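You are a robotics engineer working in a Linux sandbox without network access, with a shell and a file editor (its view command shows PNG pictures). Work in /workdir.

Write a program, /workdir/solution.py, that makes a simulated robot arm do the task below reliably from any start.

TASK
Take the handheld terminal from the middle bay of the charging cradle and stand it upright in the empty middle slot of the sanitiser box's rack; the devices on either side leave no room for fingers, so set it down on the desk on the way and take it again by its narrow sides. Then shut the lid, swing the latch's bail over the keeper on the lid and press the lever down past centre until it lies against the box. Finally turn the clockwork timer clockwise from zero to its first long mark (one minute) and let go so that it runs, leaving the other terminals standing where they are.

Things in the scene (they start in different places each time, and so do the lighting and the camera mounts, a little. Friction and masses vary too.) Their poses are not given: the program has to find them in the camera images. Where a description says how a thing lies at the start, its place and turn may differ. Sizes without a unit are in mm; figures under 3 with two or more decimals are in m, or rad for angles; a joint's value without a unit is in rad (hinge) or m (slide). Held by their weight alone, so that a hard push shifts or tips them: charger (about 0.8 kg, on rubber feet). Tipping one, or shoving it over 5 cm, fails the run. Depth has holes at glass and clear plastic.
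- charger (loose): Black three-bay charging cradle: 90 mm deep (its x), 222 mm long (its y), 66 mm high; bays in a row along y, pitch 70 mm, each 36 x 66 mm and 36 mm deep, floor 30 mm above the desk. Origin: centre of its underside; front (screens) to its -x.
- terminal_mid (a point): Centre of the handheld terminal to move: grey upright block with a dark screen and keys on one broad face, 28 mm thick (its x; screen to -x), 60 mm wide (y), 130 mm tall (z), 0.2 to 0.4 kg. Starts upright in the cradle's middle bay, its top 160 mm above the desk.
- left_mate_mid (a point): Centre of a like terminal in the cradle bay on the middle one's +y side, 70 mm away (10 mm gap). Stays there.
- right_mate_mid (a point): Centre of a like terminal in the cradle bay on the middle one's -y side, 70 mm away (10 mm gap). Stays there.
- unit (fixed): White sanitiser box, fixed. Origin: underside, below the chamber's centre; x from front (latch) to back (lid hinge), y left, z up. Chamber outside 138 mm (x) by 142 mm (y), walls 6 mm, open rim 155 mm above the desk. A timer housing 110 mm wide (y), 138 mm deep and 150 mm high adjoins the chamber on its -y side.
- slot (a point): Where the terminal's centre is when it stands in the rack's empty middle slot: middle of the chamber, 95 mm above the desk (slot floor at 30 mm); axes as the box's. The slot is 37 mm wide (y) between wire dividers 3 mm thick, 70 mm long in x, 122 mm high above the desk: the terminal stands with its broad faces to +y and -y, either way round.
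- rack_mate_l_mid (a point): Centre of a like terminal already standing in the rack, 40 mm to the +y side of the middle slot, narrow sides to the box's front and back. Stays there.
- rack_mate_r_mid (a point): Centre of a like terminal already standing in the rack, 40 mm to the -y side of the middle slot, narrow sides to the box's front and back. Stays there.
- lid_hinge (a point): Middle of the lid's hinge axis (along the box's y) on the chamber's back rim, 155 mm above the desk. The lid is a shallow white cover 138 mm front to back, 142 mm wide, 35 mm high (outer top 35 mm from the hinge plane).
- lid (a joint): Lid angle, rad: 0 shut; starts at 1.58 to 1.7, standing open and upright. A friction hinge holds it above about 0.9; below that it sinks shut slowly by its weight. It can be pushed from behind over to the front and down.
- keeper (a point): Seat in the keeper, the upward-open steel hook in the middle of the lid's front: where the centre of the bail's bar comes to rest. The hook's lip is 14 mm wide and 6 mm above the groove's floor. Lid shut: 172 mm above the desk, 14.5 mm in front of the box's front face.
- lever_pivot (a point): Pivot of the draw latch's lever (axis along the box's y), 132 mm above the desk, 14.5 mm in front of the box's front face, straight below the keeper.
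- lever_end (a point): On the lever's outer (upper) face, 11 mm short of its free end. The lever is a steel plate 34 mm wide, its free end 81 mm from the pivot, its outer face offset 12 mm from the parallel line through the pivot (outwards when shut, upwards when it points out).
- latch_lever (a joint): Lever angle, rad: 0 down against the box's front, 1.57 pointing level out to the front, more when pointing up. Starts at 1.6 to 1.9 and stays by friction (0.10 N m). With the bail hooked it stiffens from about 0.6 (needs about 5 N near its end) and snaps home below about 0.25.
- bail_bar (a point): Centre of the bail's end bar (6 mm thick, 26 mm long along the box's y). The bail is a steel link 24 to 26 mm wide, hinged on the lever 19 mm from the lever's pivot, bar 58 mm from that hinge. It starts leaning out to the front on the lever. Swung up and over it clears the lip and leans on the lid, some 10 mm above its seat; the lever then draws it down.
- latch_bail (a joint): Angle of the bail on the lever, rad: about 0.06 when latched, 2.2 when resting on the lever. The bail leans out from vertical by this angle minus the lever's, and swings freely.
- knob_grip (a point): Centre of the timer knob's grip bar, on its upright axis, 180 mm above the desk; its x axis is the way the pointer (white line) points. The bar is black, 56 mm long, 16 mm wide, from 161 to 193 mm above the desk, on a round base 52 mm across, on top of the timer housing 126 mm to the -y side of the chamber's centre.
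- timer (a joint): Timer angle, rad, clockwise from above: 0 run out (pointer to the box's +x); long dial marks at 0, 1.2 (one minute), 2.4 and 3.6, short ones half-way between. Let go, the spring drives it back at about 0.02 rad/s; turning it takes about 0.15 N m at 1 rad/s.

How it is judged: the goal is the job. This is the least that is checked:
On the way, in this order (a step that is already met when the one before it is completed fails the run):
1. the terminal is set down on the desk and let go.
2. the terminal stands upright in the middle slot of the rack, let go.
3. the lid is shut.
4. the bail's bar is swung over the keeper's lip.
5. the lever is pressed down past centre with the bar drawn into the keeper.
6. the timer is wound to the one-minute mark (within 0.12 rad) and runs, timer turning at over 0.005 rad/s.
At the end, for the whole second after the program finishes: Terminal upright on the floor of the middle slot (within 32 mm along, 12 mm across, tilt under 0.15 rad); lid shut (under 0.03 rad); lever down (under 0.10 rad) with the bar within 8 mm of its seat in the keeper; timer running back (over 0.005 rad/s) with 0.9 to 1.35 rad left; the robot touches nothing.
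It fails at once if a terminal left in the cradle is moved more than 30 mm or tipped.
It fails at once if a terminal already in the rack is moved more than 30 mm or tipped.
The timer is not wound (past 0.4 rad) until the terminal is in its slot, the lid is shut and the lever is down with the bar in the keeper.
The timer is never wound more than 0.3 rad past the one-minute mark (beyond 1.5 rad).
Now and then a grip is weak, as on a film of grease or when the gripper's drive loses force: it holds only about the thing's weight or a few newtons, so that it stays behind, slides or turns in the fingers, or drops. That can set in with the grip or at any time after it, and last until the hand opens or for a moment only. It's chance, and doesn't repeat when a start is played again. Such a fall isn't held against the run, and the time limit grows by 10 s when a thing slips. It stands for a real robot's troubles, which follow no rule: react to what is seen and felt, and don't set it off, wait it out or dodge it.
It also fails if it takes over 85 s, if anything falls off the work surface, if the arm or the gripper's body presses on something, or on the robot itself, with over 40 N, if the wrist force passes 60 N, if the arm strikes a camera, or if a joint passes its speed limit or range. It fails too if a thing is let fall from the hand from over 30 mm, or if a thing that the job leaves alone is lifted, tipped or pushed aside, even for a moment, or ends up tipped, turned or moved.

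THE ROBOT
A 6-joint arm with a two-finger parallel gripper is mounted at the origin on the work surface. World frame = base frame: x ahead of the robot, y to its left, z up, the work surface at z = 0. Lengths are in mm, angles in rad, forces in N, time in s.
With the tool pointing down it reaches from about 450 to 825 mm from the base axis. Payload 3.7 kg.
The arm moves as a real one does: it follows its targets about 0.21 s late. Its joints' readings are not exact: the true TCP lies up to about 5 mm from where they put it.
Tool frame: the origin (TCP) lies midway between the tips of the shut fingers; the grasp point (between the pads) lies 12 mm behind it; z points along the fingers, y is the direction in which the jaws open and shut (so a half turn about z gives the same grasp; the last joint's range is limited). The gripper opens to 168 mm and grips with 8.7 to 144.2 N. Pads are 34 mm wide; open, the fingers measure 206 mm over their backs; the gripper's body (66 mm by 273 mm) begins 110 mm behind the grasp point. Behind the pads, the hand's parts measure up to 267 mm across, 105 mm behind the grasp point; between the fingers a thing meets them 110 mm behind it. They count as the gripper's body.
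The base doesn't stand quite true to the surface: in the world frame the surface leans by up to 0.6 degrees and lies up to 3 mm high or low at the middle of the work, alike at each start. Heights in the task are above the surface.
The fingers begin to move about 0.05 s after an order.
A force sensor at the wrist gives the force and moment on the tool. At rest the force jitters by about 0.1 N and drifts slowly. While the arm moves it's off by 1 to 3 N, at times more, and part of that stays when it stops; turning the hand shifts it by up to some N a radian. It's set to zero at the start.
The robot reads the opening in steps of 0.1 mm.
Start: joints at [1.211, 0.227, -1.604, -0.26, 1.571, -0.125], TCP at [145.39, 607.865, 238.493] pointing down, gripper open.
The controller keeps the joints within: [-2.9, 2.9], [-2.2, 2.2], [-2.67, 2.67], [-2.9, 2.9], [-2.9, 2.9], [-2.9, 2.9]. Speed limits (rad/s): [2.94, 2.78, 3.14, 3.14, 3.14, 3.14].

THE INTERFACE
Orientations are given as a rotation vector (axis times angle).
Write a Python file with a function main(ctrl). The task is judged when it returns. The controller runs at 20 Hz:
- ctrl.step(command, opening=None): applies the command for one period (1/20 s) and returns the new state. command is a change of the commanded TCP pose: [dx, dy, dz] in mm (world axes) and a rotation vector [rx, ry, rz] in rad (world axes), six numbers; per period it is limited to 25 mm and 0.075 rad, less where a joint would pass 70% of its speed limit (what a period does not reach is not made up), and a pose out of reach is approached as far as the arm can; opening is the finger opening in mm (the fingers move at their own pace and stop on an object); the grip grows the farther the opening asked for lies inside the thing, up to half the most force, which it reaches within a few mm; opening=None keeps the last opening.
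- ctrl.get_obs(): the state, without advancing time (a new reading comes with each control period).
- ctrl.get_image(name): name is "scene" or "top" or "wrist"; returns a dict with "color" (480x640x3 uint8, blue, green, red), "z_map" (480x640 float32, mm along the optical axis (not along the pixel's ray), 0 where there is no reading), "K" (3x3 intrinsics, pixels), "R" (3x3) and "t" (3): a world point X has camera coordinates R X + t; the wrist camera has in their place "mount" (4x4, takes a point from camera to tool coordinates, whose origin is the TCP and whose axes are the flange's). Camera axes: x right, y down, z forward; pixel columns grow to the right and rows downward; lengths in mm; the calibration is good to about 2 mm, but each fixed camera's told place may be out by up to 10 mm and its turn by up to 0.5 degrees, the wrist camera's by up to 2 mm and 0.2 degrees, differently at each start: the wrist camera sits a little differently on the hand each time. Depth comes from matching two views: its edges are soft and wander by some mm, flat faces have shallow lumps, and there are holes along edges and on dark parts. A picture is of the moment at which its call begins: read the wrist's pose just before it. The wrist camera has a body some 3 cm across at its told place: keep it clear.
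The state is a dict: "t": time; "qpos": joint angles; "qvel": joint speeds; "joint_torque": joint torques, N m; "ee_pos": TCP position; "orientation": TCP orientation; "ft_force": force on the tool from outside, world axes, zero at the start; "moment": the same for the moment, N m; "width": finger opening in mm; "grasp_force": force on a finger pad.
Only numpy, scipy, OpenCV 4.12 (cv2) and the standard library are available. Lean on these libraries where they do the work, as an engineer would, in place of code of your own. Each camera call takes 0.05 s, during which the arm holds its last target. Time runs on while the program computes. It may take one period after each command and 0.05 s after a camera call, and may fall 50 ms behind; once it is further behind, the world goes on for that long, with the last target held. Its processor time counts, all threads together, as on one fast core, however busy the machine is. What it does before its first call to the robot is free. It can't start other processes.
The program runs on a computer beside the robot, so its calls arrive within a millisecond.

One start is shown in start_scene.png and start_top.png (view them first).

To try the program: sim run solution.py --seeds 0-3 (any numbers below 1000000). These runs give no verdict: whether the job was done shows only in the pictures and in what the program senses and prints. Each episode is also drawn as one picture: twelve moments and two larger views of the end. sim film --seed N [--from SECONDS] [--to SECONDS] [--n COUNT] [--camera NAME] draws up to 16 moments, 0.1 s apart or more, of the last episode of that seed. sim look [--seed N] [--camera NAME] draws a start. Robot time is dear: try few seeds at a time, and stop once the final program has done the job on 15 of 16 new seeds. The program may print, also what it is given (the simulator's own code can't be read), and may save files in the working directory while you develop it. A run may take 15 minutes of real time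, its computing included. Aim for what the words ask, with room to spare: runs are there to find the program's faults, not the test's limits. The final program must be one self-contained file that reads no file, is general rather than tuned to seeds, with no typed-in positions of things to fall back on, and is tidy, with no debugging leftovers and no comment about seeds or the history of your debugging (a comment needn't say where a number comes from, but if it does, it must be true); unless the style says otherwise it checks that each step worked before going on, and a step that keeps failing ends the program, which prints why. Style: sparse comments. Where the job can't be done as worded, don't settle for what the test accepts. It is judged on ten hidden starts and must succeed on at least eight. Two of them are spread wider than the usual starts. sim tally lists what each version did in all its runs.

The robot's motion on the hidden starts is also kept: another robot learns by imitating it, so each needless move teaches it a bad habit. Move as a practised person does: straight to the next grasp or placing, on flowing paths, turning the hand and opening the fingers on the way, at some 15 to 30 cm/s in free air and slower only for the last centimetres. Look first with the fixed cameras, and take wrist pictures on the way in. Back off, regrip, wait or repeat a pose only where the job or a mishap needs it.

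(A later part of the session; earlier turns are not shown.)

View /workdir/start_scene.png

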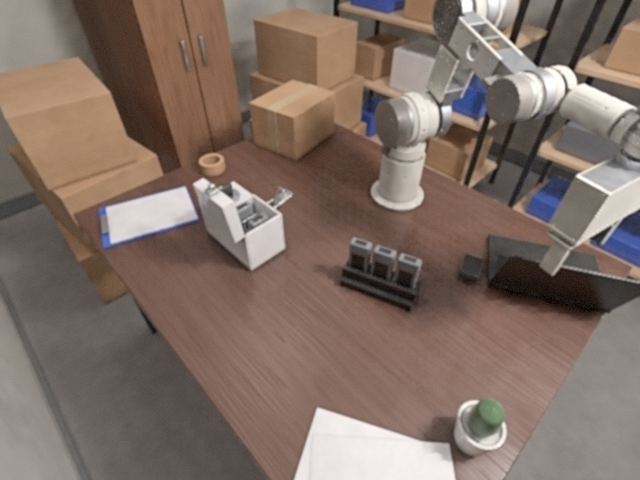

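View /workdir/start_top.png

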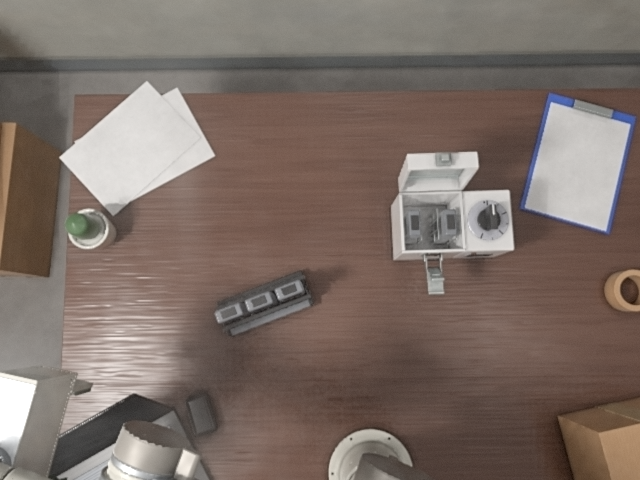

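```bash
cd /workdir; cp solution.py v1_solution.py; cat > solution.py <<'E'
"""Move a terminal from its cradle into the sanitiser box, latch the box and start its timer.

Units are mm, rad, N and s. A hand pose is [x, y, z, yaw, lean, roll]: the hand starts out pointing
down, leans about its jaw axis, rolls that axis out of the level, and yaws.
"""
from dataclasses import dataclass
from itertools import product

import cv2
import numpy as np
from scipy import ndimage
from scipy.spatial.transform import Rotation

PERIOD = 0.05
QUARTER = np.pi / 2
UP = np.array([0.0, 0.0, 1.0])
DOWNWARD = np.diag([1.0, -1.0, -1.0])

PAD_HALF = 17
THICKNESS, WIDTH, HEIGHT = 28, 60, 130  # of a terminal
FLOOR = 30  # of the cradle's bays and of the rack
LID_HINGE = np.array([69, 0, 155])
LID_TOP = 190
LEVER_PIVOT = np.array([-83.5, 0, 132])
KNOB_Y = -126
ONE_MINUTE = 1.2
ABOVE_ALL = 325

# Grips as (x, y, z, yaw, lean) in the terminal's frame. An upright hand would come down on the
# open lid, so the narrow sides are taken leaning far enough for the hand's body to pass beside the
# lid, and high enough for the pads to stay above the next terminal in the rack.
LEAN = 1.15
BROAD_GRIP = (0, 0, 90, QUARTER, 0)
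NARROW_GRIP = (16, 0, 131.5, 0, LEAN)


class Failure(Exception):
    """The job cannot go on."""


class Mishap(Exception):
    """A step went wrong and may be tried again."""


def note(*a): pass


# ---------------------------------------------------------------- geometry

def wrap(angle, period=2 * np.pi):
    return (angle + period / 2) % period - period / 2


def turned(rotation_vector):
    return cv2.Rodrigues(np.array(rotation_vector, float))[0]


def rotation_vector(axes):
    return Rotation.from_matrix(axes).as_rotvec()


def grid(spacing, *spans):
    """Points filling a cuboid; each span is (low, high) or a single value."""
    ticks = [np.linspace(*s, int((s[1] - s[0]) / spacing) + 2) if np.ndim(s) else [s] for s in spans]
    return np.stack(np.meshgrid(*ticks), -1).reshape(-1, 3)


def inside(points, *spans):
    low, high = np.transpose(spans)
    return np.all((points > low) & (points < high), -1)


def within(points, *spans):
    return points[inside(points, *spans)]


@dataclass
class Frame:
    """A rigid pose. Objects have their origin at the centre of their underside."""
    origin: np.ndarray
    axes: np.ndarray

    @classmethod
    def of_hand(cls, x, y, z, yaw=0.0, lean=0.0, roll=0.0):
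        axes = turned([0, 0, yaw]) @ turned([roll, 0, 0]) @ turned([0, -lean, 0]) @ DOWNWARD
        return cls(np.array([x, y, z], float), axes)

    def as_pose(self):
        yaw, roll, pitch = Rotation.from_matrix(self.axes @ DOWNWARD).as_euler("ZXY")
        bearing = np.arctan2(self.origin[1], self.origin[0])
        return np.r_[self.origin, bearing + wrap(yaw - bearing), -pitch, roll]

    @property
    def yaw(self):
        return np.arctan2(self.axes[1, 0], self.axes[0, 0])

    @property
    def up(self):
        return self.axes[:, 2]

    def world(self, points):
        return np.asarray(points, float) @ self.axes.T + self.origin

    def local(self, points):
        return (points - self.origin) @ self.axes

    def __matmul__(self, other):
        return Frame(self.world(other.origin), self.axes @ other.axes)

    def inverse(self):
        return Frame(-self.origin @ self.axes, self.axes.T)

    def child(self, x=0.0, y=0.0, z=0.0, yaw=0.0):
        return Frame(self.world([x, y, z]), self.axes @ turned([0, 0, yaw]))

    def shifted(self, offset):
        return Frame(self.origin + offset, self.axes)

    def pose(self, *hand):
        """The world pose of a hand pose given in this frame."""
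        return (self @ Frame.of_hand(*hand)).as_pose()

    def on(self, desk, height=0.0):
        """This frame set upright on the desk, or that far above it."""
        relative = desk.inverse() @ self
        return desk.child(*relative.origin[:2], height, relative.yaw)


WORLD = Frame(np.zeros(3), np.eye(3))


def joint_angles(pose):
    """Inverse kinematics, elbow up; None where the pose is out of reach."""
    shoulder, upper, fore, offset, link, hand = 309.58, 334.6, 325.74, 78.0, 230.16, 313.39
    axes = Frame.of_hand(*pose).axes
    wrist = pose[:3] - hand * axes[:, 2]
    radius = np.hypot(*wrist[:2])
    if radius <= offset:
        return None
    q1 = np.arctan2(wrist[1], wrist[0]) - np.arcsin(offset / radius)
    axes = turned([0, 0, -q1]) @ axes
    pitch = np.arctan2(-axes[2, 2], axes[0, 2])
    along = np.array([np.sin(pitch), 0, np.cos(pitch)])
    q5 = QUARTER + np.arcsin(axes[1, 2])
    q6 = -np.arctan2(along @ axes[:, 1], along @ axes[:, 0])
    out = np.sqrt(radius**2 - offset**2) - link * along[0]
    up = wrist[2] - shoulder - link * along[2]
    bend = (out**2 + up**2 - upper**2 - fore**2) / (2 * upper * fore)
    if abs(bend) > 1:
        return None
    bend = np.arccos(bend)
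    q2 = np.arctan2(out, up) - np.arctan2(fore * np.sin(bend), upper + fore * np.cos(bend))
    return np.array([q1, q2, -bend, pitch - q2 - bend, q5, q6])


def reachable(pose):
    """Within the joints' ranges with some to spare, and with the wrist link not dipping low."""
    q = joint_angles(pose)
    return (q is not None and np.all(np.abs(q) < [2.8, 2.1, 2.6, 2.8, 2.8, 2.75])
            and q[2] < -0.4 and q[4] > 0.3 and q[1] - q[2] + q[3] > 1.1)


def hand_points(opening):
    """Points on the fingers, body, wrist and camera, in the tool frame."""
    finger = grid(22, (-PAD_HALF, PAD_HALF), (opening / 2, opening / 2 + 19), (-117, 0))
    body = grid(22, (-33, 33), (-137, 137), (-240, -117))
    body = body[~inside(body, (-32, 32), (-136, 136), (-241, -118))]
    return np.vstack([finger, finger * [1, -1, 1], body, grid(40, (-45, 45), (-45, 45), (-360, -260)),
                      grid(22, (80, 120), (-39, 1), (-240, -200))])


def robust_solve(design, target, scale, prior=None, rounds=4):
    """Linear least squares with Cauchy weights; prior holds each unknown towards zero."""
    damping = np.diag(np.full(design.shape[1], 1e-6) if prior is None else prior)
    solution = np.zeros(design.shape[1])
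    for step in range(rounds):
        width = scale * 2 ** (rounds - 1 - step)
        weighted = design.T / (1 + ((target - design @ solution) / width) ** 2)
        solution = np.linalg.solve(weighted @ design + damping, weighted @ target)
    return solution


# ---------------------------------------------------------------- object models

class Model:
    """Sample points on an object's flat faces and along its visible edges."""

    def __init__(self):
        self.faces = np.empty((0, 6))  # point, outward normal
        self.edges = np.empty((0, 9))  # point, direction, direction of the brighter side or zero

    def face(self, spacing, x, y, z, side=1):
        points = grid(spacing, x, y, z)
        normal = [side * (np.ndim(s) == 0) for s in (x, y, z)]
        self.faces = np.vstack([self.faces, np.c_[points, np.tile(normal, (len(points), 1))]])

    def edge(self, spacing, x, y, z, brighter=(0, 0, 0)):
        points = grid(spacing, x, y, z)
        rest = [*(np.ndim(s) for s in (x, y, z)), *brighter]
        self.edges = np.vstack([self.edges, np.c_[points, np.tile(rest, (len(points), 1))]])


def terminal_model():
    model = Model()
    model.face(2.5, (-9, 9), (-24, 24), HEIGHT)
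    for s in (1, -1):
        model.face(6, 14 * s, (-24, 24), (60, 124), s)
        model.edge(2.5, 8.5 * s, (-14, 14), HEIGHT, (s, 0, 0))  # the dark window in its top
        model.edge(2.5, (-6, 6), 16.8 * s, HEIGHT, (0, s, 0))
    return model


def box_model(shut):
    model = Model()
    model.face(9, (-60, 60), 71, (20, 145))
    model.face(9, -69, (-170, -30), (60, 140), -1)
    model.face(9, -69, (30, 62), (20, 140), -1)
    model.face(4, (50, 62), (-174, -80), 150)
    model.face(4, (-62, -50), (-174, -80), 150)
    model.edge(4, (-62, 62), -181, 150)
    for s in (1, -1):
        model.edge(4, 69 * s, (-174, -78), 150)
    if shut:
        model.face(12, (-58, 58), (-60, 60), LID_TOP)
        model.edge(4, -69, (-65, 65), LID_TOP)
        model.edge(4, (-62, 62), 71, LID_TOP)
    else:
        model.face(9, (-56, 56), -65, (125, 148))
        model.face(6, (88, 100), 71, (170, 280))
        model.edge(4, -69, (-65, 65), 155)
        model.edge(4, (-58, 58), 65, 155, (0, 1, 0))
        for s in (1, -1):
            model.edge(4, 69 * s, 71, (15, 150), (-s, 0, 0))
    return model


TERMINAL, OPEN_BOX, SHUT_BOX = terminal_model(), box_model(False), box_model(True)

# Footprints seen from above, painted in order: (x0, x1, y0, y1, weight).
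BOX_PRINT = [(-165, 140, -215, 105, -0.7), (-69, 69, -181, 71, 0), (-69, 69, -181, -71, 1),
             (69, 120, -71, 71, 0), (80, 104, -71, 71, 2), (-165, -69, -22, 22, 0),
             (-160, -110, -15, 15, 2), (-30, 30, 26, 54, 1), (-30, 30, -54, -26, 1)]
ROW_PRINT = [(-45, 45, -130, 130, -0.7), (-14, 14, -100, 100, 1)]

# The space that the box and the cradle with its other terminals take up, with a margin.
BOX_SOLIDS = [((-75, 75), (-187, 76), (-9, 165)), ((62, 135), (-77, 77), (140, 330)),
              ((-172, -60), (-25, 25), (95, 205)), ((-36, 36), (-162, -90), (140, 200))]
CRADLE_SOLIDS = [((-50, 50), (-116, 116), (-9, 45)), ((-34, 34), (-116, 116), (-9, 72)),
                 ((-21, 21), (35, 106), (0, 167)), ((-21, 21), (-106, -35), (0, 167))]


# ---------------------------------------------------------------- vision

@dataclass
class Fit:
    frame: Frame
    faces: int  # how many model points agree with the picture
    edges: int


class View:
    """One picture, with the poses that the camera and the hand had."""

    def __init__(self, image, camera, hand):
        self.K, self.depth = image["K"], image["z_map"]
        self.camera, self.hand = camera, hand
        self.grey = cv2.GaussianBlur(
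            cv2.cvtColor(image["color"], cv2.COLOR_BGR2GRAY).astype(np.float32), (0, 0), 0.8)
        self.nearest = cv2.erode(np.where(self.depth > 0, self.depth, np.float32(1e4)),
                                 np.ones((9, 9), np.uint8))

    def unproject(self, pixels, depth):
        flat = (pixels - self.K[:2, 2]) / self.K[0, 0]
        return self.camera.world(np.c_[flat, np.ones(len(flat))] * depth[:, None])

    def project(self, points):
        seen = self.camera.local(points)
        depth = np.maximum(seen[:, 2], 1)
        return seen[:, :2] / depth[:, None] * self.K[0, 0] + self.K[:2, 2], depth

    def cloud(self, stride, sharp=False):
        """World points; sharp leaves out those that the soft depth smears behind an edge."""
        depth = self.depth[::stride, ::stride]
        keep = depth > 0
        if sharp:
            keep &= depth - self.nearest[::stride, ::stride] < 16
        rows, cols = np.nonzero(keep)
        return self.unproject(np.c_[cols, rows] * stride, depth[keep])

    @staticmethod
    def sample(image, pixels, mode=cv2.INTER_NEAREST):
        table = pixels.astype(np.float32).reshape(len(pixels), -1, 2)
        return cv2.remap(image, table, None, mode).reshape(pixels.shape[:-1])

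    def desk(self, guess):
        """The desk's plane as this picture has it."""
        points = within(guess.local(self.cloud(7)), (150, 850), (-500, 600), (-30, 30))
        if len(points) < 500:
            return guess
        design = np.c_[points[:, 1], -points[:, 0], np.ones(len(points))]
        *tilt, height = robust_solve(design, points[:, 2], 0.8, rounds=6)
        return guess @ Frame(height * UP, turned([*tilt, 0]))

    def face_matches(self, model, frame, gate):
        """Model points, their normals, and how far along these the measured surface lies."""
        points, normals = np.split(model.faces, 2, axis=1)
        sight = frame.local(self.camera.origin) - points
        facing = np.sum(sight * normals, 1) / np.linalg.norm(sight, axis=1)
        pixels = np.round(self.project(frame.world(points))[0])
        depth = self.sample(self.depth, pixels)
        offset = np.sum((frame.local(self.unproject(pixels, depth)) - points) * normals, 1)
        keep = (depth > 0) & (facing > 0.25) & (np.abs(offset) < gate)
        return points[keep], normals[keep], offset[keep]

    def edge_matches(self, model, frame, gate):
        """The same for edges: each is matched to the plane through the camera and its image."""
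        points, along, brighter = np.split(model.edges, 3, axis=1)
        pixels, depth = self.project(frame.world(points))
        normals = np.cross(points - frame.local(self.camera.origin), along)
        normals /= np.linalg.norm(normals, axis=1, keepdims=True)
        across = self.project(frame.world(points + normals))[0] - pixels
        steps = np.arange(-gate, gate + 0.25, 0.5)
        profile = self.sample(self.grey, pixels[:, None] + across[:, None] * steps[:, None],
                              cv2.INTER_LINEAR)
        slope = np.gradient(profile, axis=1)
        sign = np.sign(np.sum(normals * brighter, 1))[:, None]
        slope = np.where(sign == 0, np.abs(slope), sign * slope) * np.exp(-0.5 * (steps / gate) ** 2)
        peak = slope.max(1, keepdims=True)
        near_peak = np.abs(steps - steps[slope.argmax(1), None]) <= 1
        weight = np.maximum(slope - 0.5 * peak, 0) * near_peak + 1e-9
        offset = weight @ steps / weight.sum(1)
        unhidden = np.abs(self.sample(self.nearest, pixels) - depth) < 14 + gate
        keep = inside(pixels, (20, 620), (20, 460)) & unhidden & (peak[:, 0] > 1.0)
        return points[keep], normals[keep], offset[keep]

    def fit(self, model, frame, gates=(8, 5, 3, 2), free_tilt=False):
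        """Refine an object's frame on the depth of its faces and the image of its edges."""
        pivot = model.edges[:, :3].mean(0)
        tilt_prior = 1e2 if free_tilt else 1e12
        for gate in gates:
            faces = self.face_matches(model, frame, gate)
            edges = self.edge_matches(model, frame, gate)
            points, normals, offset = (np.concatenate(pair) for pair in zip(faces, edges))
            design = np.c_[normals, np.cross(points - pivot, normals)]
            change = robust_solve(design, offset, 0.25 * gate,
                                  [1, 1, 1, tilt_prior, tilt_prior, 3e2], rounds=3)
            turn = turned(change[3:])
            frame = frame @ Frame(pivot + change[:3] - turn @ pivot, turn)
        return Fit(frame, np.sum(np.abs(faces[2]) < 1.5), np.sum(np.abs(edges[2]) < 1.5))

    def terminal_near(self, guess, free_tilt=False):
        """The frame of a terminal whose top is seen within about a centimetre of the guess."""
        fit = self.fit(TERMINAL, guess, free_tilt=free_tilt)
        note('term', guess.local(fit.frame.world([0, 0, 130])), rotation_vector(guess.axes.T @ fit.frame.axes), fit.faces, fit.edges)
        return fit.frame if fit.faces > 90 and fit.edges > 18 else None


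class HeightMap:
    """The highest point seen over each cell of the desk, from points in the desk's frame."""

    def __init__(self, points, centre, half, cell):
        self.cell, self.corner = cell, np.subtract(centre, half, dtype=float)
        self.height = np.full(np.ceil(np.multiply(half, 2 / cell)).astype(int), -50, np.float32)
        index = np.round((points[:, :2] - self.corner) / cell).astype(int)
        keep = np.all((index >= 0) & (index < self.height.shape), 1)
        np.maximum.at(self.height, tuple(index[keep].T), points[keep, 2].astype(np.float32))

    def at(self, layer, points):
        index = np.round((points[..., :2] - self.corner) / self.cell).astype(int)
        index = np.clip(index, 0, np.subtract(layer.shape, 1))
        return layer[index[..., 0], index[..., 1]]

    def clearance(self, height):
        """Distance from each cell to the nearest thing that is higher than this."""
        free = (cv2.medianBlur(self.height, 3) < height).astype(np.uint8)
        return cv2.distanceTransform(free, cv2.DIST_L2, 5) * self.cell

    def envelope(self, margin):
        """The height above which a point keeps this margin from everything on the desk."""
        things = np.where(cv2.medianBlur(self.height, 3) > 12, self.height + margin, -50)
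        size = 2 * round(margin / self.cell) + 1
        return cv2.dilate(things.astype(np.float32),
                          cv2.getStructuringElement(cv2.MORPH_ELLIPSE, (size, size)))

    def match(self, footprint, band, yaws):
        """Best (score up to 1, x, y, yaw) of a footprint among the cells in a height band."""
        mask = ((self.height > band[0]) & (self.height < band[1])).astype(np.float32)
        reach = int(np.hypot(*np.abs(footprint[0][:4]).reshape(2, 2).max(1)) / self.cell)
        u, v = np.mgrid[-reach:reach + 1, -reach:reach + 1] * self.cell
        best = (-1.0, 0.0, 0.0, 0.0)
        for yaw in yaws:
            x, y = u * np.cos(yaw) + v * np.sin(yaw), v * np.cos(yaw) - u * np.sin(yaw)
            kernel = np.zeros(u.shape, np.float32)
            for x0, x1, y0, y1, weight in footprint:
                kernel[(x >= x0) & (x <= x1) & (y >= y0) & (y <= y1)] = weight
            score = cv2.filter2D(mask, -1, kernel / kernel[kernel > 0].sum(),
                                 borderType=cv2.BORDER_CONSTANT)
            index = np.unravel_index(score.argmax(), score.shape)
            best = max(best, (score[index], *(self.corner + np.multiply(index, self.cell)), yaw))
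        return best


def locate(points, footprint, band, centre, half, yaws, cell):
    """Find a footprint by a coarse and then a fine search; returns its frame and score."""
    points = points[points[:, 2] > band[0]]
    _, x, y, yaw = HeightMap(points, centre, half, 2.5 * cell).match(footprint, band, yaws)
    span = np.abs(footprint[0][:4]).max()
    fine = yaw + np.linspace(-1, 1, 7) * (yaws[1] - yaws[0])
    score, x, y, yaw = HeightMap(points, (x, y), (span, span), cell).match(footprint, band, fine)
    return WORLD.child(x, y, 0, yaw), score


def largest_cluster(points, cell=6):
    index = ((points - points.min(0)) / cell).astype(int)
    occupied = np.zeros(index.max(0) + 1, bool)
    occupied[tuple(index.T)] = True
    labels = ndimage.label(occupied, np.ones((3, 3, 3)))[0][tuple(index.T)]
    return points[labels == np.bincount(labels).argmax()]


def loose_terminal(points, eye):
    """A terminal's frame, the higher end taken as its top, from its largest face among points."""
    triples = np.random.default_rng(0).choice(points, (80, 3))
    normals = np.cross(triples[:, 1] - triples[:, 0], triples[:, 2] - triples[:, 0])
    normals /= np.linalg.norm(normals, axis=1, keepdims=True) + 1e-9
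    on_plane = np.abs(points @ normals.T - np.sum(triples[:, 0] * normals, 1)) < 1.8
    face = points[on_plane[:, np.argmax(on_plane.sum(0) * normals.any(1))]]
    middle = face.mean(0)
    plane = Frame(middle, np.linalg.svd(face - middle, full_matrices=False)[2].T)
    flat = plane.local(points)
    flat = largest_cluster(flat[np.abs(flat[:, 2]) < 2.5])
    corners = cv2.boxPoints(cv2.minAreaRect(flat[:, :2].astype(np.float32)))
    corners = plane.world(np.c_[corners, np.zeros(4)])
    short, long = sorted(corners[1:3] - corners[:2], key=np.linalg.norm)
    length, breadth = np.linalg.norm(long), np.linalg.norm(short)
    note('face', length, breadth, len(flat))
    long, short = long / length, short / max(breadth, 1)
    normal = plane.up * np.sign(plane.up @ (eye - middle))
    if 45 < length < 70 and 15 < breadth < 36:
        x, z, depth = short, normal, HEIGHT
    elif 90 < length < 142 and 15 < breadth < 70:
        x, z, depth = (normal, long, THICKNESS) if breadth > 40 else (short, long, WIDTH)
    else:
        return None
    z = z if z[2] > 0 else -z
    centre = corners.mean(0) - normal * depth / 2
    return Frame(centre - z * HEIGHT / 2, np.c_[x, np.cross(z, x), z])


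def end_for_end(terminal):
    return terminal @ Frame(HEIGHT * UP, DOWNWARD)


# ---------------------------------------------------------------- motion

class Arm:
    """Moves the hand by overlapping smooth strokes, so that paths flow through their corners."""

    def __init__(self, ctrl):
        self.ctrl, self.obs = ctrl, ctrl.get_obs()
        self.goal = self.hand.as_pose()
        self.sent = self.goal.copy()
        self.strokes = []  # (start time, duration, change of pose)
        self.clock = self.late = 0.0
        self.opening = None
        self.forces = [self.force]
        self.watch = None  # called after every period; may raise Mishap
        self.mount_shift = np.zeros(3)

    @property
    def hand(self):
        return Frame(self.obs["ee_pos"], turned(self.obs["orientation"]))

    @property
    def force(self):
        return self.obs["ft_force"]

    @property
    def width(self):
        return self.obs["width"]

    def tick(self):
        catch_up = min(self.late, PERIOD / 2)
        self.late -= catch_up
        self.clock += PERIOD + catch_up
        self.strokes = [s for s in self.strokes if s[0] + s[1] > self.clock]
        target = self.goal.copy()
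        for start, duration, change in self.strokes:
            phase = (self.clock - start) / duration
            target -= change * (1 - phase**2 * (3 - 2 * phase))
        self.send(target)
        if self.strokes and np.linalg.norm(self.force) > max(25, np.linalg.norm(self.forces[-2])):
            raise Mishap("the hand ran into something")
        if self.watch:
            self.watch()

    def send(self, target):
        """Step towards a pose, no faster than the controller follows in full."""
        joints, joints_now = joint_angles(target), joint_angles(self.sent)
        if joints is None or joints_now is None:
            raise Failure("a pose that the job needs is out of reach")
        back = Frame.of_hand(*self.sent).axes.T
        turn = rotation_vector(Frame.of_hand(*target).axes @ back)
        excess = max(1, np.linalg.norm(target[:3] - self.sent[:3]) / 24, np.linalg.norm(turn) / 0.072,
                     np.abs(joints - joints_now).max() / 0.09)
        target = self.sent + (target - self.sent) / excess
        turn = rotation_vector(Frame.of_hand(*target).axes @ back)
        self.obs = self.ctrl.step(np.r_[target[:3] - self.sent[:3], turn], self.opening)
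        self.sent = target
        self.forces = self.forces[-5:] + [self.force]

    def stroke(self, pose, speed=300.0, duration=0.25):
        """Start a stroke to a pose, on top of those under way; returns its duration."""
        change = pose - self.goal
        distance = np.linalg.norm(change[:3])
        duration = max(duration, 1.5 * distance / speed, np.sqrt(distance / 260),
                       1.5 * np.linalg.norm(change[3:]) / 1.35)
        self.strokes.append((self.clock, duration, change))
        self.goal = np.array(pose, float)
        return duration

    def go(self, pose, speed=300.0, until=1.0, duration=0.25):
        """Stroke to a pose; returns when the given share of the stroke's time has passed."""
        self.wait(until * self.stroke(pose, speed, duration))

    def follow(self, poses, speed):
        """Flow through closely spaced poses at a steady speed."""
        for pose in poses:
            seconds = np.linalg.norm(pose[:3] - self.goal[:3]) / speed
            self.strokes.append((self.clock, max(2 * seconds, 0.2), pose - self.goal))
            self.goal = pose.copy()
            self.wait(seconds)

    def wait(self, seconds):
        end = self.clock + seconds - PERIOD / 2
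        while self.clock < end:
            self.tick()

    def finish(self, remaining=0.0):
        self.wait(max((s[0] + s[1] for s in self.strokes), default=0) - self.clock - remaining)

    def settle(self, tolerance):
        self.finish()
        for _ in range(10):
            if np.linalg.norm(self.hand.origin - self.goal[:3]) < tolerance:
                break
            self.tick()

    def halt(self):
        self.strokes = []
        self.goal = np.r_[self.hand.origin, self.sent[3:]]

    def press(self, direction, beyond, speed=8.0, threshold=4.5):
        """End the strokes under way, then creep on until something is felt; returns whether."""
        end = self.goal[:3] + beyond * direction
        rest = np.median(self.forces, 0)
        quiet = 0
        while quiet < 3:
            self.tick()
            quiet += not self.strokes
            if (rest - self.force) @ direction > 9:
                self.halt()
                break
        else:
            rest = np.median(self.forces, 0)
        while (end - self.goal[:3]) @ direction > 0:
            self.goal[:3] += direction * speed * PERIOD
            self.tick()
            if (rest - self.force) @ direction > threshold:
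                self.halt()
                return True
        return False

    def grip(self, width):
        """Close on a thing of this width; returns whether it is there."""
        self.opening = width - 8
        for _ in range(24):
            before = self.width
            self.tick()
            if self.obs["grasp_force"] > 2 and abs(self.width - before) < 0.2:
                break
        return abs(self.width - width) < 3

    def release(self, opening, gap=5.0):
        """Open, and return once the fingers have parted by the gap."""
        self.watch, self.opening = None, opening
        free = min(self.width + gap, opening - 1)
        for _ in range(12):
            if self.width > free:
                break
            self.tick()

    def look(self, name="wrist"):
        self.obs = self.ctrl.get_obs()
        image = self.ctrl.get_image(name)
        self.late = PERIOD
        if name == "wrist":
            mount = image["mount"]
            camera = self.hand @ Frame(mount[:3, 3] + self.mount_shift, mount[:3, :3])
        else:
            camera = Frame(image["t"], image["R"]).inverse()
        return View(image, camera, self.hand)

    def calibrate_camera(self):
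        """Correct the wrist camera's place from how it sees the open fingers."""
        view = self.look()
        points = view.hand.local(view.cloud(2))
        points = points[points[:, 2] < 0]
        for _ in range(2):
            errors = []
            for side in (1, -1):
                finger = (points + self.mount_shift) * [1, side, 1] - [0, self.width / 2, 0]
                flank = within(finger, (13, 22), (4, 16), (-60, -15))
                inner = within(finger, (-11, 11), (3, 14), (-108, -76))
                pad_heel = within(finger, (-7, 13), (2.5, 7.5), (-70, -60))
                if min(len(flank), len(inner), len(pad_heel)) < 5:
                    return
                errors.append([np.median(flank[:, 0]) - PAD_HALF, side * np.median(inner[:, 1]),
                               np.median(pad_heel[:, 2]) + 65])
            self.mount_shift -= np.mean(errors, 0)


# ---------------------------------------------------------------- the job

def raised(pose, height):
    return np.r_[pose[:2], height, pose[3:]]


def on_lid(angle):
    """Where the shut fingertips are, in the box's frame, when they touch the lid's outer top."""
    along = np.array([-np.cos(angle), 0, np.sin(angle)])
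    outward = np.array([np.sin(angle), 0, np.cos(angle)])
    return LID_HINGE + 118 * along + 35 * outward + [PAD_HALF, 0, 0]


def on_lever(angle):
    """The same for the lever's outer face."""
    along = np.array([-np.sin(angle), 0, -np.cos(angle)])
    outward = np.array([-np.cos(angle), 0, np.sin(angle)])
    return LEVER_PIVOT + 62 * along + 12 * outward - [PAD_HALF, 0, 0]


def resting_bar(lever):
    """Where the bail's bar is while the bail rests on the lever."""
    hinge = LEVER_PIVOT - 19 * np.array([np.sin(lever - 0.19), 0, np.cos(lever - 0.19)])
    return hinge + 58 * np.array([-np.sin(2.2 - lever), 0, np.cos(2.2 - lever)])


class Job:
    def __init__(self, ctrl):
        self.arm = Arm(ctrl)
        self.desk = WORLD
        self.ground = self.box = self.cradle = self.spot = None
        self.terminal = None  # where it stands or lies, or did until it was picked up
        self.hold = None  # the hand's frame in the terminal's, while it is held
        self.lever_angles = []

    def run(self):
        self.survey()
        self.rack_terminal()
        self.shut_lid()
        self.swing_bail()
        self.press_lever()
        self.wind_timer()

    # ---- finding things

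    def survey(self):
        """Find the box and the cradle from above, and a place to set the terminal down."""
        view = self.arm.look("top")
        self.arm.calibrate_camera()
        desk = view.desk(WORLD)
        points = within(desk.local(view.cloud(1)), (0, 1000), (-750, 750), (-15, 340))
        area = (550, 0), (400, 650)
        box, score = locate(points, BOX_PRINT, (125, 340), *area, np.arange(-1.5, 1.5, 0.15), 4)
        if score < 0.5:
            raise Failure("the sanitiser box was not found")
        self.box = (desk.inverse() @ view.fit(OPEN_BOX, desk @ box, (8, 5, 4)).frame).on(WORLD)
        others = points[~inside(self.box.local(points), (-180, 140), (-200, 90), (-20, 400))]
        row, score = locate(others, ROW_PRINT, (135, 185), *area, np.arange(0, np.pi, 0.15), 4)
        if score < 0.4:
            raise Failure("the cradle was not found")
        self.cradle = row if row.axes[:, 0] @ row.origin > 0 else row.child(yaw=np.pi)
        self.terminal = self.cradle.child(z=FLOOR)
        self.ground = HeightMap(points, *area, 6)
        self.spot = self.choose_spot()
        note('survey', self.box, self.cradle, self.spot)

    def choose_spot(self):
        """The place with room for the regrip that lies on the shortest way to the box."""
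        ground, box, cradle = self.ground, self.box, self.cradle
        spots = ground.corner + np.argwhere(np.abs(ground.height[::3, ::3]) < 12) * 3 * ground.cell
        spots = np.c_[spots, np.zeros(len(spots))]
        exits = cradle.world(np.sign(cradle.local(spots)[:, :1]) * [70, 0, 0])
        length = (np.linalg.norm(spots - exits, axis=1)
                  + 1.2 * np.linalg.norm(spots - box.world([0, 150, 0]), axis=1))
        free = ((ground.at(ground.clearance(12), spots) > 90) & (box.local(spots)[:, 1] > 130)
                & (ground.at(ground.clearance(215), spots) > 180)
                & (ground.at(ground.clearance(90), np.linspace(exits, spots, 12)).min(0) > 45))
        options = sorted((length[i] + 170 * abs(turn), i, turn)
                         for i in np.flatnonzero(free) for turn in np.linspace(-0.9, 0.9, 7))
        envelope = ground.envelope(24)
        hand = Frame.of_hand(*NARROW_GRIP).world(hand_points(100))
        for _, i, turn in options:
            spot = WORLD.child(*spots[i], box.yaw - QUARTER + turn)
            points = spot.world(hand)
            if (np.all(points[:, 2] > ground.at(envelope, points))
                    and reachable(spot.pose(*BROAD_GRIP)) and reachable(spot.pose(*NARROW_GRIP))):
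                return spot
        raise Failure("there is no free place on the desk to set the terminal down")

    def look(self):
        """A wrist picture; the desk is measured anew, since the arm's errors vary with its pose."""
        view = self.arm.look()
        self.desk = view.desk(self.desk)
        return view

    def see_box(self, view, model, gates=(8, 5, 5, 3, 2)):
        fit = view.fit(model, self.box.on(self.desk), gates)
        note('seebox', self.box.local(fit.frame.origin), fit.frame.yaw - self.box.yaw, fit.faces, fit.edges, fit.frame)
        if fit.faces > 80 and fit.edges > 30:
            self.box = fit.frame

    def see_lever(self, view):
        plate = within(self.box.local(view.cloud(2, sharp=True)), (-150, -134), (-12, 12), (135, 175))
        if len(plate) > 15:
            x, _, z = np.median(plate, 0) - LEVER_PIVOT
            self.lever_angles.append(np.arctan2(-x, -z) - np.arcsin(12 / np.hypot(x, z)))
            note('lever', len(plate), self.lever_angles[-1])

    @property
    def lever_angle(self):
        return np.clip(np.median(self.lever_angles or [1.75]), 1.55, 1.95)

    @property
    def slot(self):
        return self.box.child(z=FLOOR, yaw=-QUARTER)

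    def terminal_is_at(self, frame, along, across):
        x, y, z = frame.local(self.terminal.origin)
        return abs(x) < across and abs(y) < along and abs(z) < 6 and self.terminal.up @ frame.up > 0.99

    def has_room(self, pose, opening):
        """Whether the hand can come down on this pose from above."""
        points = self.desk.local(Frame.of_hand(*pose).world(hand_points(opening)))
        floor = np.maximum(self.ground.at(self.envelope, points), 1.5)
        return reachable(pose) and reachable(raised(pose, ABOVE_ALL)) and np.all(points[:, 2] > floor)

    # ---- holding the terminal

    def close_on_terminal(self, grip):
        """Grip the terminal where the hand now is; grip is the pose that was aimed at."""
        arm = self.arm
        aimed = Frame.of_hand(*grip)
        jaw = aimed.axes[:, 1]
        if not arm.grip(np.abs(jaw) @ [THICKNESS, WIDTH, HEIGHT]):
            raise Mishap("the fingers did not find the terminal")
        miss = self.terminal.local(arm.hand.origin) - aimed.origin
        self.hold = aimed.shifted(miss - jaw * (jaw @ miss))
        note('hold', miss, arm.width, arm.obs['grasp_force'])
        width, start = arm.width, arm.hand.origin

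        def watch():
            if arm.width < width - 4:
                self.hold = None
                raise Mishap("the terminal slipped out of the fingers")
            if arm.obs["grasp_force"] < 25 and np.linalg.norm(arm.hand.origin - start) < 20:
                raise Mishap("the grip is weak")

        arm.watch = watch
        watch()

    def held(self, frame, x=0.0, y=0.0, z=0.0):
        """The hand pose that puts the held terminal at an offset from a frame."""
        return (frame.child(x, y, z) @ self.hold).as_pose()

    def see_held(self, view):
        """Measure the hold anew if the terminal has slid or turned in it; returns whether."""
        expected = view.hand @ self.hold.inverse()
        for slide in (0, 12, 24, 36):
            seen = view.terminal_near(expected.shifted(-slide * UP), free_tilt=True)
            if seen:
                moved = np.linalg.norm(expected.local(seen.world(HEIGHT * UP)) - HEIGHT * UP)
                turn = rotation_vector(expected.axes.T @ seen.axes) @ self.hold.axes[:, 1]
                if moved < 2 and abs(turn) < 0.06:
                    return False
                turn = turn if abs(turn) >= 0.06 else 0.0
                axes = expected.axes @ turned(turn * self.hold.axes[:, 1])
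                actual = Frame(seen.world(HEIGHT * UP) - HEIGHT * axes[:, 2], axes)
                self.hold = actual.inverse() @ view.hand
                print(f"The terminal moved {moved:.0f} mm and turned {turn:.2f} rad in the fingers.")
                return True
        return False

    def let_go(self, opening, gap=5.0):
        self.terminal = self.arm.hand @ self.hold.inverse()
        self.hold = None
        self.arm.release(opening, gap)

    def lower_to_desk(self, place, short=1.5):
        self.arm.stroke((place.shifted(short * self.desk.up) @ self.hold).as_pose(), 160)
        if not self.arm.press(-self.desk.up, short + 12):
            raise Mishap("the desk was not felt under the terminal")
        note('down', place.local((self.arm.hand @ self.hold.inverse()).origin))

    # ---- from the cradle to the rack

    def rack_terminal(self):
        self.approach_cradle()
        for _ in range(7):
            try:
                if self.terminal_is_at(self.cradle.child(z=FLOOR), 10, 10):
                    self.take_from_cradle()
                if not self.terminal_is_at(self.slot, 32, 12):
                    self.bring_to_spot()
                    self.take_by_narrow_sides()
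                    self.put_in_rack()
                return
            except Mishap as mishap:
                print(f"Trying again: {mishap}.")
                self.recover()
        raise Failure("the terminal could not be brought into the rack")

    def approach_cradle(self):
        arm, guess = self.arm, self.terminal
        arm.opening = 70
        above = guess.pose(0, 5, 215, QUARTER)
        arm.go(raised(arm.goal, arm.goal[2] + 35), until=0.2)
        arm.stroke(raised(above, arm.goal[2]))
        arm.finish(0.7)
        arm.stroke(above, duration=0.9)
        arm.finish(0.15)
        for _ in range(3):
            view = self.look()
            row, _ = locate(self.desk.local(view.cloud(3)), ROW_PRINT, (150, 170), guess.origin[:2],
                            (150, 150), guess.yaw + np.array([-0.06, 0, 0.06]), 3)
            self.terminal = view.terminal_near(self.desk @ row.child(z=FLOOR))
            if self.terminal:
                break
            arm.go((self.desk @ row).pose(0, 0, 225, QUARTER))
        else:
            raise Failure("the terminal was not seen in the cradle")
        shift = (self.terminal.origin - guess.origin) * [1, 1, 0]  # the top camera's error
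        self.box, self.spot = self.box.shifted(shift), self.spot.shifted(shift)
        self.ground.corner += shift[:2]
        self.envelope = self.ground.envelope(10)
        self.cradle = self.terminal.child(z=-FLOOR)

    def take_from_cradle(self):
        """Draw the terminal from its bay by its broad faces and stand it on the desk."""
        arm, bay = self.arm, self.terminal
        arm.opening = 50
        arm.go(bay.pose(*BROAD_GRIP), 220)
        arm.settle(2.5)
        self.close_on_terminal(BROAD_GRIP)
        lift = 62
        arm.go(self.held(bay, z=lift), 200)
        if self.see_held(arm.look()):
            arm.go(self.held(bay, z=lift), 200)
        arm.go(self.held(bay, 70 * np.sign(bay.local(self.spot.origin)[0]), 0, lift), until=0.65)
        arm.stroke(self.held(self.spot.on(self.desk), z=70))
        self.stand_on_spot()

    def stand_on_spot(self):
        arm = self.arm
        arm.finish(0.35)
        self.see_held(self.look())
        spot = self.spot.on(self.desk)
        arm.go(self.held(spot, z=25), 200, until=0.85)
        self.see_held(arm.look())
        self.lower_to_desk(spot)
        self.let_go(100, gap=25)

    def take_by_narrow_sides(self):
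        arm = self.arm
        arm.opening = 100
        self.terminal = self.terminal.on(self.desk)
        arm.go(self.terminal.pose(*NARROW_GRIP))
        arm.opening = 80
        view = self.look()
        seen = view.terminal_near(self.terminal.on(self.desk))
        if not seen:
            raise Mishap("the terminal is not standing where it was put")
        self.terminal = seen
        arm.go(seen.pose(*NARROW_GRIP), until=0.2)
        self.see_box(view, OPEN_BOX)
        self.see_lever(view)
        arm.wait(0.3)
        arm.settle(1.2)
        self.close_on_terminal(NARROW_GRIP)

    def put_in_rack(self):
        arm = self.arm
        clear = 148  # its underside above the slot's floor when passing over the other terminals
        arm.go(self.held(self.terminal, z=FLOOR + clear), until=0.45)
        arm.stroke(self.held(self.slot, x=-130, z=clear))
        arm.finish(0.25)
        view = self.look()
        self.see_held(view)
        self.see_box(view, OPEN_BOX)
        self.see_lever(view)
        for _ in range(3):
            arm.stroke(self.held(self.slot, z=clear))
            arm.finish(0.2)
            view = self.look()
            self.see_held(view)
            self.see_box(view, OPEN_BOX, (4, 3, 2))
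            if self.lower_into_slot(clear):
                break
            print("Trying again: the terminal caught on the rack.")
        else:
            raise Failure("the terminal keeps catching on the rack")
        self.let_go(76)
        arm.go(self.box.pose(0, 30, 225, -QUARTER, LEAN), until=0.6)
        seen = arm.look().terminal_near(self.slot, free_tilt=True)
        self.terminal = seen or self.terminal
        if not (seen and self.terminal_is_at(self.slot, 32, 12)):
            raise Mishap("the terminal is not standing in its slot")

    def lower_into_slot(self, clear):
        """Returns whether the terminal has reached the slot's floor."""
        arm, slot = self.arm, self.slot
        arm.go(self.held(slot, z=clear), until=0.6)
        rest, watch = np.median(arm.forces, 0), arm.watch

        def watch_for_catching():
            watch()
            if np.linalg.norm(arm.force - rest) > 9:
                raise Caught

        arm.watch = watch_for_catching
        try:
            arm.go(self.held(slot, z=92), 150, until=0.9)  # slow as it enters the dividers
            self.see_held(arm.look())
            arm.go(self.held(slot, z=20), 150, until=0.85)
            self.see_held(arm.look())
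        except Caught:
            arm.halt()
            return False
        finally:
            arm.watch = watch
        arm.stroke(self.held(slot, z=1.5), 60)
        felt = arm.press(-slot.up, 10)
        note('seated', slot.local((arm.hand @ self.hold.inverse()).origin))
        return felt and slot.local((arm.hand @ self.hold.inverse()).origin)[2] < 14

    # ---- after a mishap

    def recover(self):
        """Free the hand and find out where the terminal is now."""
        arm = self.arm
        arm.watch = None
        arm.halt()
        arm.wait(0.3)
        if self.hold and arm.width > arm.opening + 4:
            away = (arm.hand @ self.hold.inverse()).origin - self.terminal.origin
            if np.linalg.norm(away[:2]) > 30:
                raise Failure("the hand is blocked while it carries the terminal")
            arm.press(-self.desk.up, max(away[2], 0) + 2, speed=20)
        self.hold = None
        arm.release(min(arm.opening + 30, 160), gap=40)
        view = arm.look()
        for guess in (self.terminal, self.slot):
            seen = guess.up[2] > 0.99 and view.terminal_near(guess)
            if seen:
                self.terminal = seen
                return
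        self.search()

    def search(self):
        """Look down on where the terminal was lost."""
        arm = self.arm
        lost = arm.goal[:3].copy()
        arm.opening = 160
        arm.go(raised(arm.goal, ABOVE_ALL), until=0.7)
        bearing = np.arctan2(lost[1], lost[0])
        for turn, side in ((0, 0), (0, 110), (0, -110)):
            overhead = WORLD.child(*lost[:2], yaw=bearing).pose(-30, side, ABOVE_ALL, turn)
            if not reachable(overhead):
                continue
            arm.go(overhead)
            arm.wait(0.15)
            view = self.look()
            bay = self.cradle.child(z=FLOOR)
            seen = (view.terminal_near(self.slot) or view.terminal_near(bay)
                    or self.see_loose(view, lost))
            if seen:
                self.terminal = seen
                note('found', seen.world([0, 0, 65]), seen.up, seen.axes[:, 0])
                return
        raise Failure("the terminal fell and was not found again")

    def see_loose(self, view, near):
        """The terminal as the thing near a point that was not there at the start."""
        points = view.cloud(2, sharp=True)
        level = self.desk.local(points)
        keep = (np.linalg.norm(points[:, :2] - near[:2], axis=1) < 300) & (level[:, 2] > 12)
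        points, level = points[keep], level[keep]
        known = inside(view.hand.local(points), (-45, 45), (-150, 150), (-300, 15))
        clutter = level[:, 2] < self.ground.at(self.envelope, level)
        for frame, solids in ((self.box, BOX_SOLIDS), (self.cradle, CRADLE_SOLIDS)):
            local = frame.local(points)
            for solid in solids:
                known |= inside(local, *solid)
                clutter &= ~inside(local, *(np.array(solid) + [[-30, 30], [-30, 30], [-200, 30]]))
        points = points[~known & ~clutter]
        if len(points) < 120:
            return None
        points = largest_cluster(points)
        return loose_terminal(points, view.camera.origin) if len(points) > 120 else None

    def bring_to_spot(self):
        pass

    # ---- lid, latch and timer

    def shut_lid(self):
        """Reach over the lid with shut fingers and draw it forward and down."""
        arm, box = self.arm, self.box
        arm.opening = 0
        lean = 0.2
        arm.stroke(np.r_[arm.goal[:3], box.pose(0, 0, 0, 0, lean)[3:]])
        arm.go(box.pose(20, 70, ABOVE_ALL, 0, lean), until=0.75)
        arm.go(box.pose(162, 50, 315, 0, lean), until=0.9)
        arm.go(box.pose(155, 40, 268, 0, lean), until=0.7)
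        arm.follow([box.pose(*(on_lid(a) + [0, 20 * a, 0]), 0, lean * (a - 0.2) / 1.4)
                    for a in np.linspace(1.6, 0.2, 10)], 170)
        bar = resting_bar(self.lever_angle)
        for _ in range(3):
            arm.go(box.pose(bar[0] - PAD_HALF - 14, 0, 220), until=0.9)
            view = self.look()
            top = within(box.on(self.desk).local(view.cloud(4)), (-60, 0), (-55, 55), (170, 320))
            height = np.median(top[:, 2]) if len(top) > 50 else np.inf
            note('lid', height)
            if height < LID_TOP + 2.5:
                self.see_box(view, SHUT_BOX)
                return
            if height > LID_TOP + 40:
                break
            print("Trying again: the lid is still ajar.")
            arm.go(box.pose(-35, 0, height + 25))
            arm.stroke(box.pose(-35, 0, LID_TOP + 3), 60)
            arm.press(-box.up, 8)
            arm.go(box.pose(-35, 0, 220), until=0.7)
        raise Failure("the lid does not shut")

    def swing_bail(self):
        """Push the bar past the vertical, so that the bail falls over the keeper's lip."""
        arm = self.arm
        x, _, z = resting_bar(self.lever_angle)
        behind = x - PAD_HALF - 14
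        for _ in range(3):
            box = self.box
            arm.go(box.pose(behind, 0, z - 8), 200, until=0.85)
            arm.go(box.pose(-90 - PAD_HALF, 0, 180), 110)
            arm.wait(0.1)
            arm.go(box.pose(-160, 0, 184), 200)
            view = arm.look()
            bar = within(box.local(view.cloud(1)), (-88, -80), (-10, 10), (183, 197))
            note('bar', len(bar))
            if len(bar) > 60:
                return
            print("Trying again: the bar is not over the keeper.")
            arm.go(box.pose(behind, 0, 215))
            self.see_box(self.look(), SHUT_BOX)
        raise Failure("the bail does not stay over the keeper")

    def press_lever(self):
        """Follow the lever round until it is felt to lie against the box."""
        arm, box = self.arm, self.box
        arm.follow([box.pose(*on_lever(a)) for a in np.linspace(self.lever_angle, 0.05, 10)], 110)
        felt = arm.press(box.axes[:, 0], 9, speed=10)
        short = (on_lever(0) - box.local(arm.hand.origin))[0]
        note('home', felt, short)
        arm.go(box.pose(-140, 0, 100), until=0.5)
        if not felt or abs(short) > 4:
            raise Failure("the lever does not lie against the box")
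        arm.go(box.pose(-140, -20, 222), until=0.9)
        view = arm.look()
        points = view.cloud(1, sharp=True)
        points = box.local(points[~inside(view.hand.local(points), (-30, 30), (-40, 40), (-300, 25))])
        riding_high = within(points, (-88, -80), (-10, 10), (183, 197))
        hanging_out = within(points, (-170, -104), (-18, 18), (40, 185))
        note('latched', len(riding_high), len(hanging_out))
        if len(riding_high) > 60 or len(hanging_out) > 60:
            raise Failure("the bar is not drawn into the keeper")

    def timer_angle(self, view):
        top = within(self.box.child(y=KNOB_Y).local(view.cloud(1)), (-36, 36), (-36, 36), (189, 198))
        if len(top) < 200:
            raise Failure("the timer's knob is not seen")
        corners = cv2.boxPoints(cv2.minAreaRect(largest_cluster(top, 2)[:, :2].astype(np.float32)))
        x, y = max(corners[1:3] - corners[:2], key=np.linalg.norm)
        note('knob', len(top), corners.mean(0), wrap(-np.arctan2(y, x) - ONE_MINUTE / 2, np.pi) + ONE_MINUTE / 2)
        return wrap(-np.arctan2(y, x) - ONE_MINUTE / 2, np.pi) + ONE_MINUTE / 2

    def wind_timer(self):
        arm = self.arm
        arm.opening = 40
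        arm.go(self.box.pose(-10, KNOB_Y, 222), until=0.8)
        view = self.look()
        self.see_box(view, SHUT_BOX, (4, 3, 2))
        angle = self.timer_angle(view)
        knob = self.box.child(y=KNOB_Y)
        arm.go(knob.pose(0, 0, 222, -angle), until=0.4)
        for _ in range(3):
            arm.go(knob.pose(0, 0, 171, -angle), 160)
            arm.settle(2.5)
            rest = np.median(arm.forces, 0)

            def give_way():
                arm.goal[:2] += 0.02 * (arm.force - rest)[:2]

            arm.watch = give_way
            if arm.grip(16):
                arm.go(arm.goal - [0, 0, 0, ONE_MINUTE + 0.02 - angle, 0, 0], duration=0.5)
                arm.wait(0.25)
            arm.release(38)
            arm.go(raised(arm.goal, arm.goal[2] + 60), 200)
            arm.wait(0.1)
            angle = self.timer_angle(arm.look())
            if abs(angle - ONE_MINUTE) < 0.07:
                return
            print(f"Trying again: the timer stands at {angle:.2f} rad.")
        raise Failure("the timer could not be wound to the one-minute mark")


class Caught(Exception):
    """The terminal has met something on its way into the slot."""


def main(ctrl):
    cv2.setNumThreads(1)
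    job = Job(ctrl)
    try:
        job.run()
        print("Done.")
    except (Failure, Mishap) as error:
        job.arm.halt()
        job.arm.send(job.arm.goal)
        print(f"Stopped: {error}.")
E
cat > dev.py <<'E'
import sys,pickle,hashlib,numpy as np,types,traceback,re,os,json,builtins
np.set_printoptions(precision=3,suppress=True,linewidth=200)
S=types.ModuleType('S');sys.modules['S']=S
exec(compile(open('/workdir/solution.py').read(),'solution.py','exec'),S.__dict__)
CFG=json.load(open('/workdir/cfg.json'))
class Rec:
    def __init__(s,c):s.c=c;s.log=[];s.pics=[];s.fits=[];s.notes=[];s.t=0;s.cmd=np.zeros(3);s.grips=0;s.g=False;s.tg=0;s.drop=None;s.low=False
    def get_obs(s):s.o=s.c.get_obs();return s.o
    def get_image(s,n):
        im=s.c.get_image(n);s.pics.append((n,s.o,im))
        if len(s.pics)==1:
            s.h=hashlib.md5(im['color'].tobytes()).hexdigest()[:6];s.drop=CFG.get(s.h)
        return im
    def step(s,c,w=None):
        if s.drop and s.grips==s.drop[0] and s.drop[1]<s.t-s.tg<s.drop[1]+.25:w=w+14
        s.o=o=s.c.step(c,w);s.cmd=s.cmd+c[:3];s.log.append((o,s.cmd,w));s.t=o['t']
        g=o['grasp_force']>40 and o['width']>10
        if g and not s.g:s.grips+=1;s.tg=s.t
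        if s.g and not g and w is not None and w<o['width']-4:print(f'{s.t:.2f} WEAK',o['grasp_force'])
        s.g=g
        return o
def main(ctrl):
    r=Rec(ctrl)
    def note(*a):
        t=' '.join(f'{x:.3f}' if isinstance(x,(float,np.floating)) else (f'F({x.origin.round(1)},{x.yaw:.3f},{x.up[:2]})' if isinstance(x,S.Frame) else str(x)) for x in a)
        r.notes.append((r.t,t));print(f'{r.t:.2f}',t)
    S.note=note;S.print=lambda *a:note('>>>',*a)
    fit=S.View.fit
    def f(self,model,frame,*a,**k):
        res=fit(self,model,frame,*a,**k)
        r.fits.append((len(r.pics)-1,self.project(res.frame.world(model.edges[:,:3]))[0]));return res
    S.View.fit=f
    try:S.main(r)
    except Exception:traceback.print_exc(file=sys.stdout)
    print('REC',r.h,r.t)
    pickle.dump((r.log,r.pics,r.fits,r.notes),open(f'/workdir/data/r_{r.h}.pkl','wb'))
E
echo '{}' > cfg.json; ./run.sh 2-4
```

```text
seed 2: ran (24.15 s, 0.1 s of it while the program computed)
  peaks (forces smoothed over 0.04 s; joint_speed as a share of its limit): {'wrist_N': 49.33, 'joint_speed': 0.58}
  printed:
    0.00 survey F([ 581.3 -160.3    0. ],-0.159,[0. 0.]) F([612. 342.   0.],0.050,[0. 0.]) F([546.  34.   0.],-1.730,[0. 0.])
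    2.95 term [  1.266  -1.416 129.8  ] [ 0.    -0.     0.002] 171 38
    4.55 hold [0.257 0.274 0.828] 27.740 72.043
    5.05 term [  0.063  -0.293 129.61 ] [ 0.004  0.01  -0.005] 183 38
    7.05 term [  0.085   0.186 129.73 ] [ 0.005  0.011 -0.005] 180 38
    7.40 term [  0.133   0.255 129.85 ] [-0.006  0.016 -0.005] 181 38
    8.40 down [-0.31   0.71  -0.166]
    10.85 term [ -2.043   0.056 129.703] [-0.     0.    -0.002] 264 38
    10.95 seebox [ 0.132 -0.408  0.12 ] -0.017 443 183 F([ 573.7 -160.4    0.1],-0.176,[-0.017 -0.009])
    10.95 lever 75 1.637
    11.55 hold [-0.302  0.337  1.407] 59.130 72.105
    12.30 term [  0.399   0.073 130.185] [-0.005  0.022 -0.002] 247 38
    12.30 seebox [ 1.39  -0.408  2.154] 0.001 310 144 F([ 575.  -161.1    2.3],-0.175,[-0.018 -0.006])
    12.30 lever 49 1.611
    12.80 term [  0.2     0.084 130.127] [-0.013  0.012  0.008] 253 38
    12.80 seebox [ 2.722  1.413 -0.955] -0.006 195 51 F([ 577.9 -160.1    1.4],-0.180,[-0.018 -0.006])
    13.45 term [  0.368   0.109 130.223] [-0.015  0.017  0.002] 241 38
    14.05 term [  0.515   0.052 129.946] [-0.006  0.025  0.002] 252 38
    15.25 seated [ 0.295  0.539 -0.59 ]
    15.75 term [  0.341   0.381 129.589] [-0.001 -0.003 -0.006] 204 38
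    18.95 lid 189.621
    18.95 seebox [-2.422 -1.33   0.529] 0.006 282 59 F([ 575.3 -161.     1.9],-0.174,[-0.011 -0.004])
    20.65 bar 178
    22.75 home True -0.938
    22.85 >>> Stopped: the hand ran into something.
    REC d50c84 22.85
seed 3: stopped at 13.85 s: the force at the wrist passed 60 N (13.85 s, 0.13 s of it while the program computed)
  peaks (forces smoothed over 0.04 s; joint_speed as a share of its limit): {'wrist_N': 61.05, 'joint_speed': 0.64}
  printed:
    0.00 survey F([ 568.6 -172.5    0. ],0.036,[0. 0.]) F([578. 208.   0.],0.150,[0. 0.]) F([492.  16.   0.],-0.935,[0. 0.])
    3.23 term [ -0.152   1.044 130.18 ] [ 0.    -0.    -0.002] 171 38
    4.58 hold [0.932 0.388 2.257] 27.740 72.108
    5.08 term [ -0.043  -0.18  129.499] [ 0.    -0.01   0.002] 187 38
    6.28 term [ -0.065  -0.376 129.527] [ 0.003 -0.009 -0.   ] 183 38
    6.63 term [ -0.065  -0.193 129.671] [-0.002 -0.007  0.001] 186 38
    7.63 down [0.475 0.966 0.051]
    10.08 term [ -2.147   1.331 130.034] [0.    0.    0.001] 242 38
    10.18 seebox [-3.474  1.741 -1.73 ] -0.011 453 170 F([ 569.4 -165.1   -1.7],0.025,[-0.016 -0.015])
    10.18 lever 126 1.803
    11.23 hold [ 5.955  9.168 -0.988] 59.276 72.027
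    12.08 term [  0.333   0.316 130.949] [-0.04   0.012  0.017] 231 38
    12.08 seebox [0.891 1.031 0.868] 0.001 318 100 F([ 570.2 -164.1   -0.8],0.025,[-0.016 -0.015])
    12.08 lever 92 1.808
    12.58 term [  0.24    0.285 130.81 ] [-0.03   0.018  0.004] 229 38
    12.58 seebox [ 0.764 -0.236  1.253] -0.004 285 69 F([ 571.  -164.3    0.4],0.021,[-0.016 -0.015])
    13.23 term [  0.106   0.348 130.782] [-0.05   0.018  0.019] 235 38
    13.73 >>> Trying again: the terminal caught on the rack.
    13.78 >>> Trying again: the hand ran into something.
seed 4: stopped at 22.98 s: the force at the wrist passed 60 N (22.98 s, 0.06 s of it while the program computed)
  peaks (forces smoothed over 0.04 s; joint_speed as a share of its limit): {'wrist_N': 60.93, 'joint_speed': 0.58}
  printed:
    0.00 survey F([ 597.6 -137.3    0. ],-0.203,[0. 0.]) F([536. 228.   0.],0.500,[0. 0.]) F([726. 142.   0.],-1.474,[0. 0.])
    2.96 term [  0.475  -3.392 130.456] [ 0.    -0.    -0.005] 166 38
    4.36 hold [0.914 0.182 1.899] 27.740 72.103
    4.86 term [  0.001  -0.076 130.059] [-0.001 -0.008  0.003] 181 38
    7.01 term [  0.022  -0.049 129.918] [-0.004  0.005  0.005] 182 38
    7.36 term [ -0.025   0.044 129.967] [-0.01   0.01   0.002] 184 38
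    8.31 down [-0.219  0.696  0.335]
    10.76 term [ -1.604  -0.256 130.199] [-0.     0.     0.003] 251 38
    10.86 seebox [-3.568  1.8   -0.88 ] 0.029 405 163 F([ 598.1 -138.9   -0.9],-0.174,[-0.015 -0.011])
    11.61 hold [-0.078  0.408  1.567] 59.130 72.111
    12.71 term [  0.298   0.179 130.202] [-0.009  0.009 -0.015] 230 38
    12.71 seebox [1.192 0.243 1.49 ] -0.002 263 79 F([ 599.3 -138.9    0.6],-0.176,[-0.016 -0.009])
    12.71 lever 57 1.657
    13.21 term [  0.247   0.229 130.282] [-0.019  0.012  0.   ] 229 38
    13.21 seebox [2.017 1.042 0.484] -0.007 180 52 F([ 601.5 -138.2    1.2],-0.183,[-0.016 -0.009])
    13.86 term [  0.032   0.207 130.172] [-0.014  0.001 -0.005] 228 38
    14.46 term [  0.244   0.196 130.251] [-0.018  0.003 -0.003] 232 38
    15.56 seated [ 0.06   0.27  -0.057]
    16.06 term [  0.131   0.125 130.063] [-0.021 -0.001 -0.011] 202 38
    19.26 lid 190.069
    19.26 seebox [-0.778 -1.627  0.58 ] 0.003 279 75 F([ 600.4 -139.7    1.7],-0.180,[-0.011 -0.007])
    20.96 bar 277
    22.91 home True 0.151
seed 2 drawn, picture: /workdir/pics/film_15_2.png
seed 3 drawn, picture: /workdir/pics/film_15_3.png
seed 4 drawn, picture: /workdir/pics/film_15_4.png
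3 run
```

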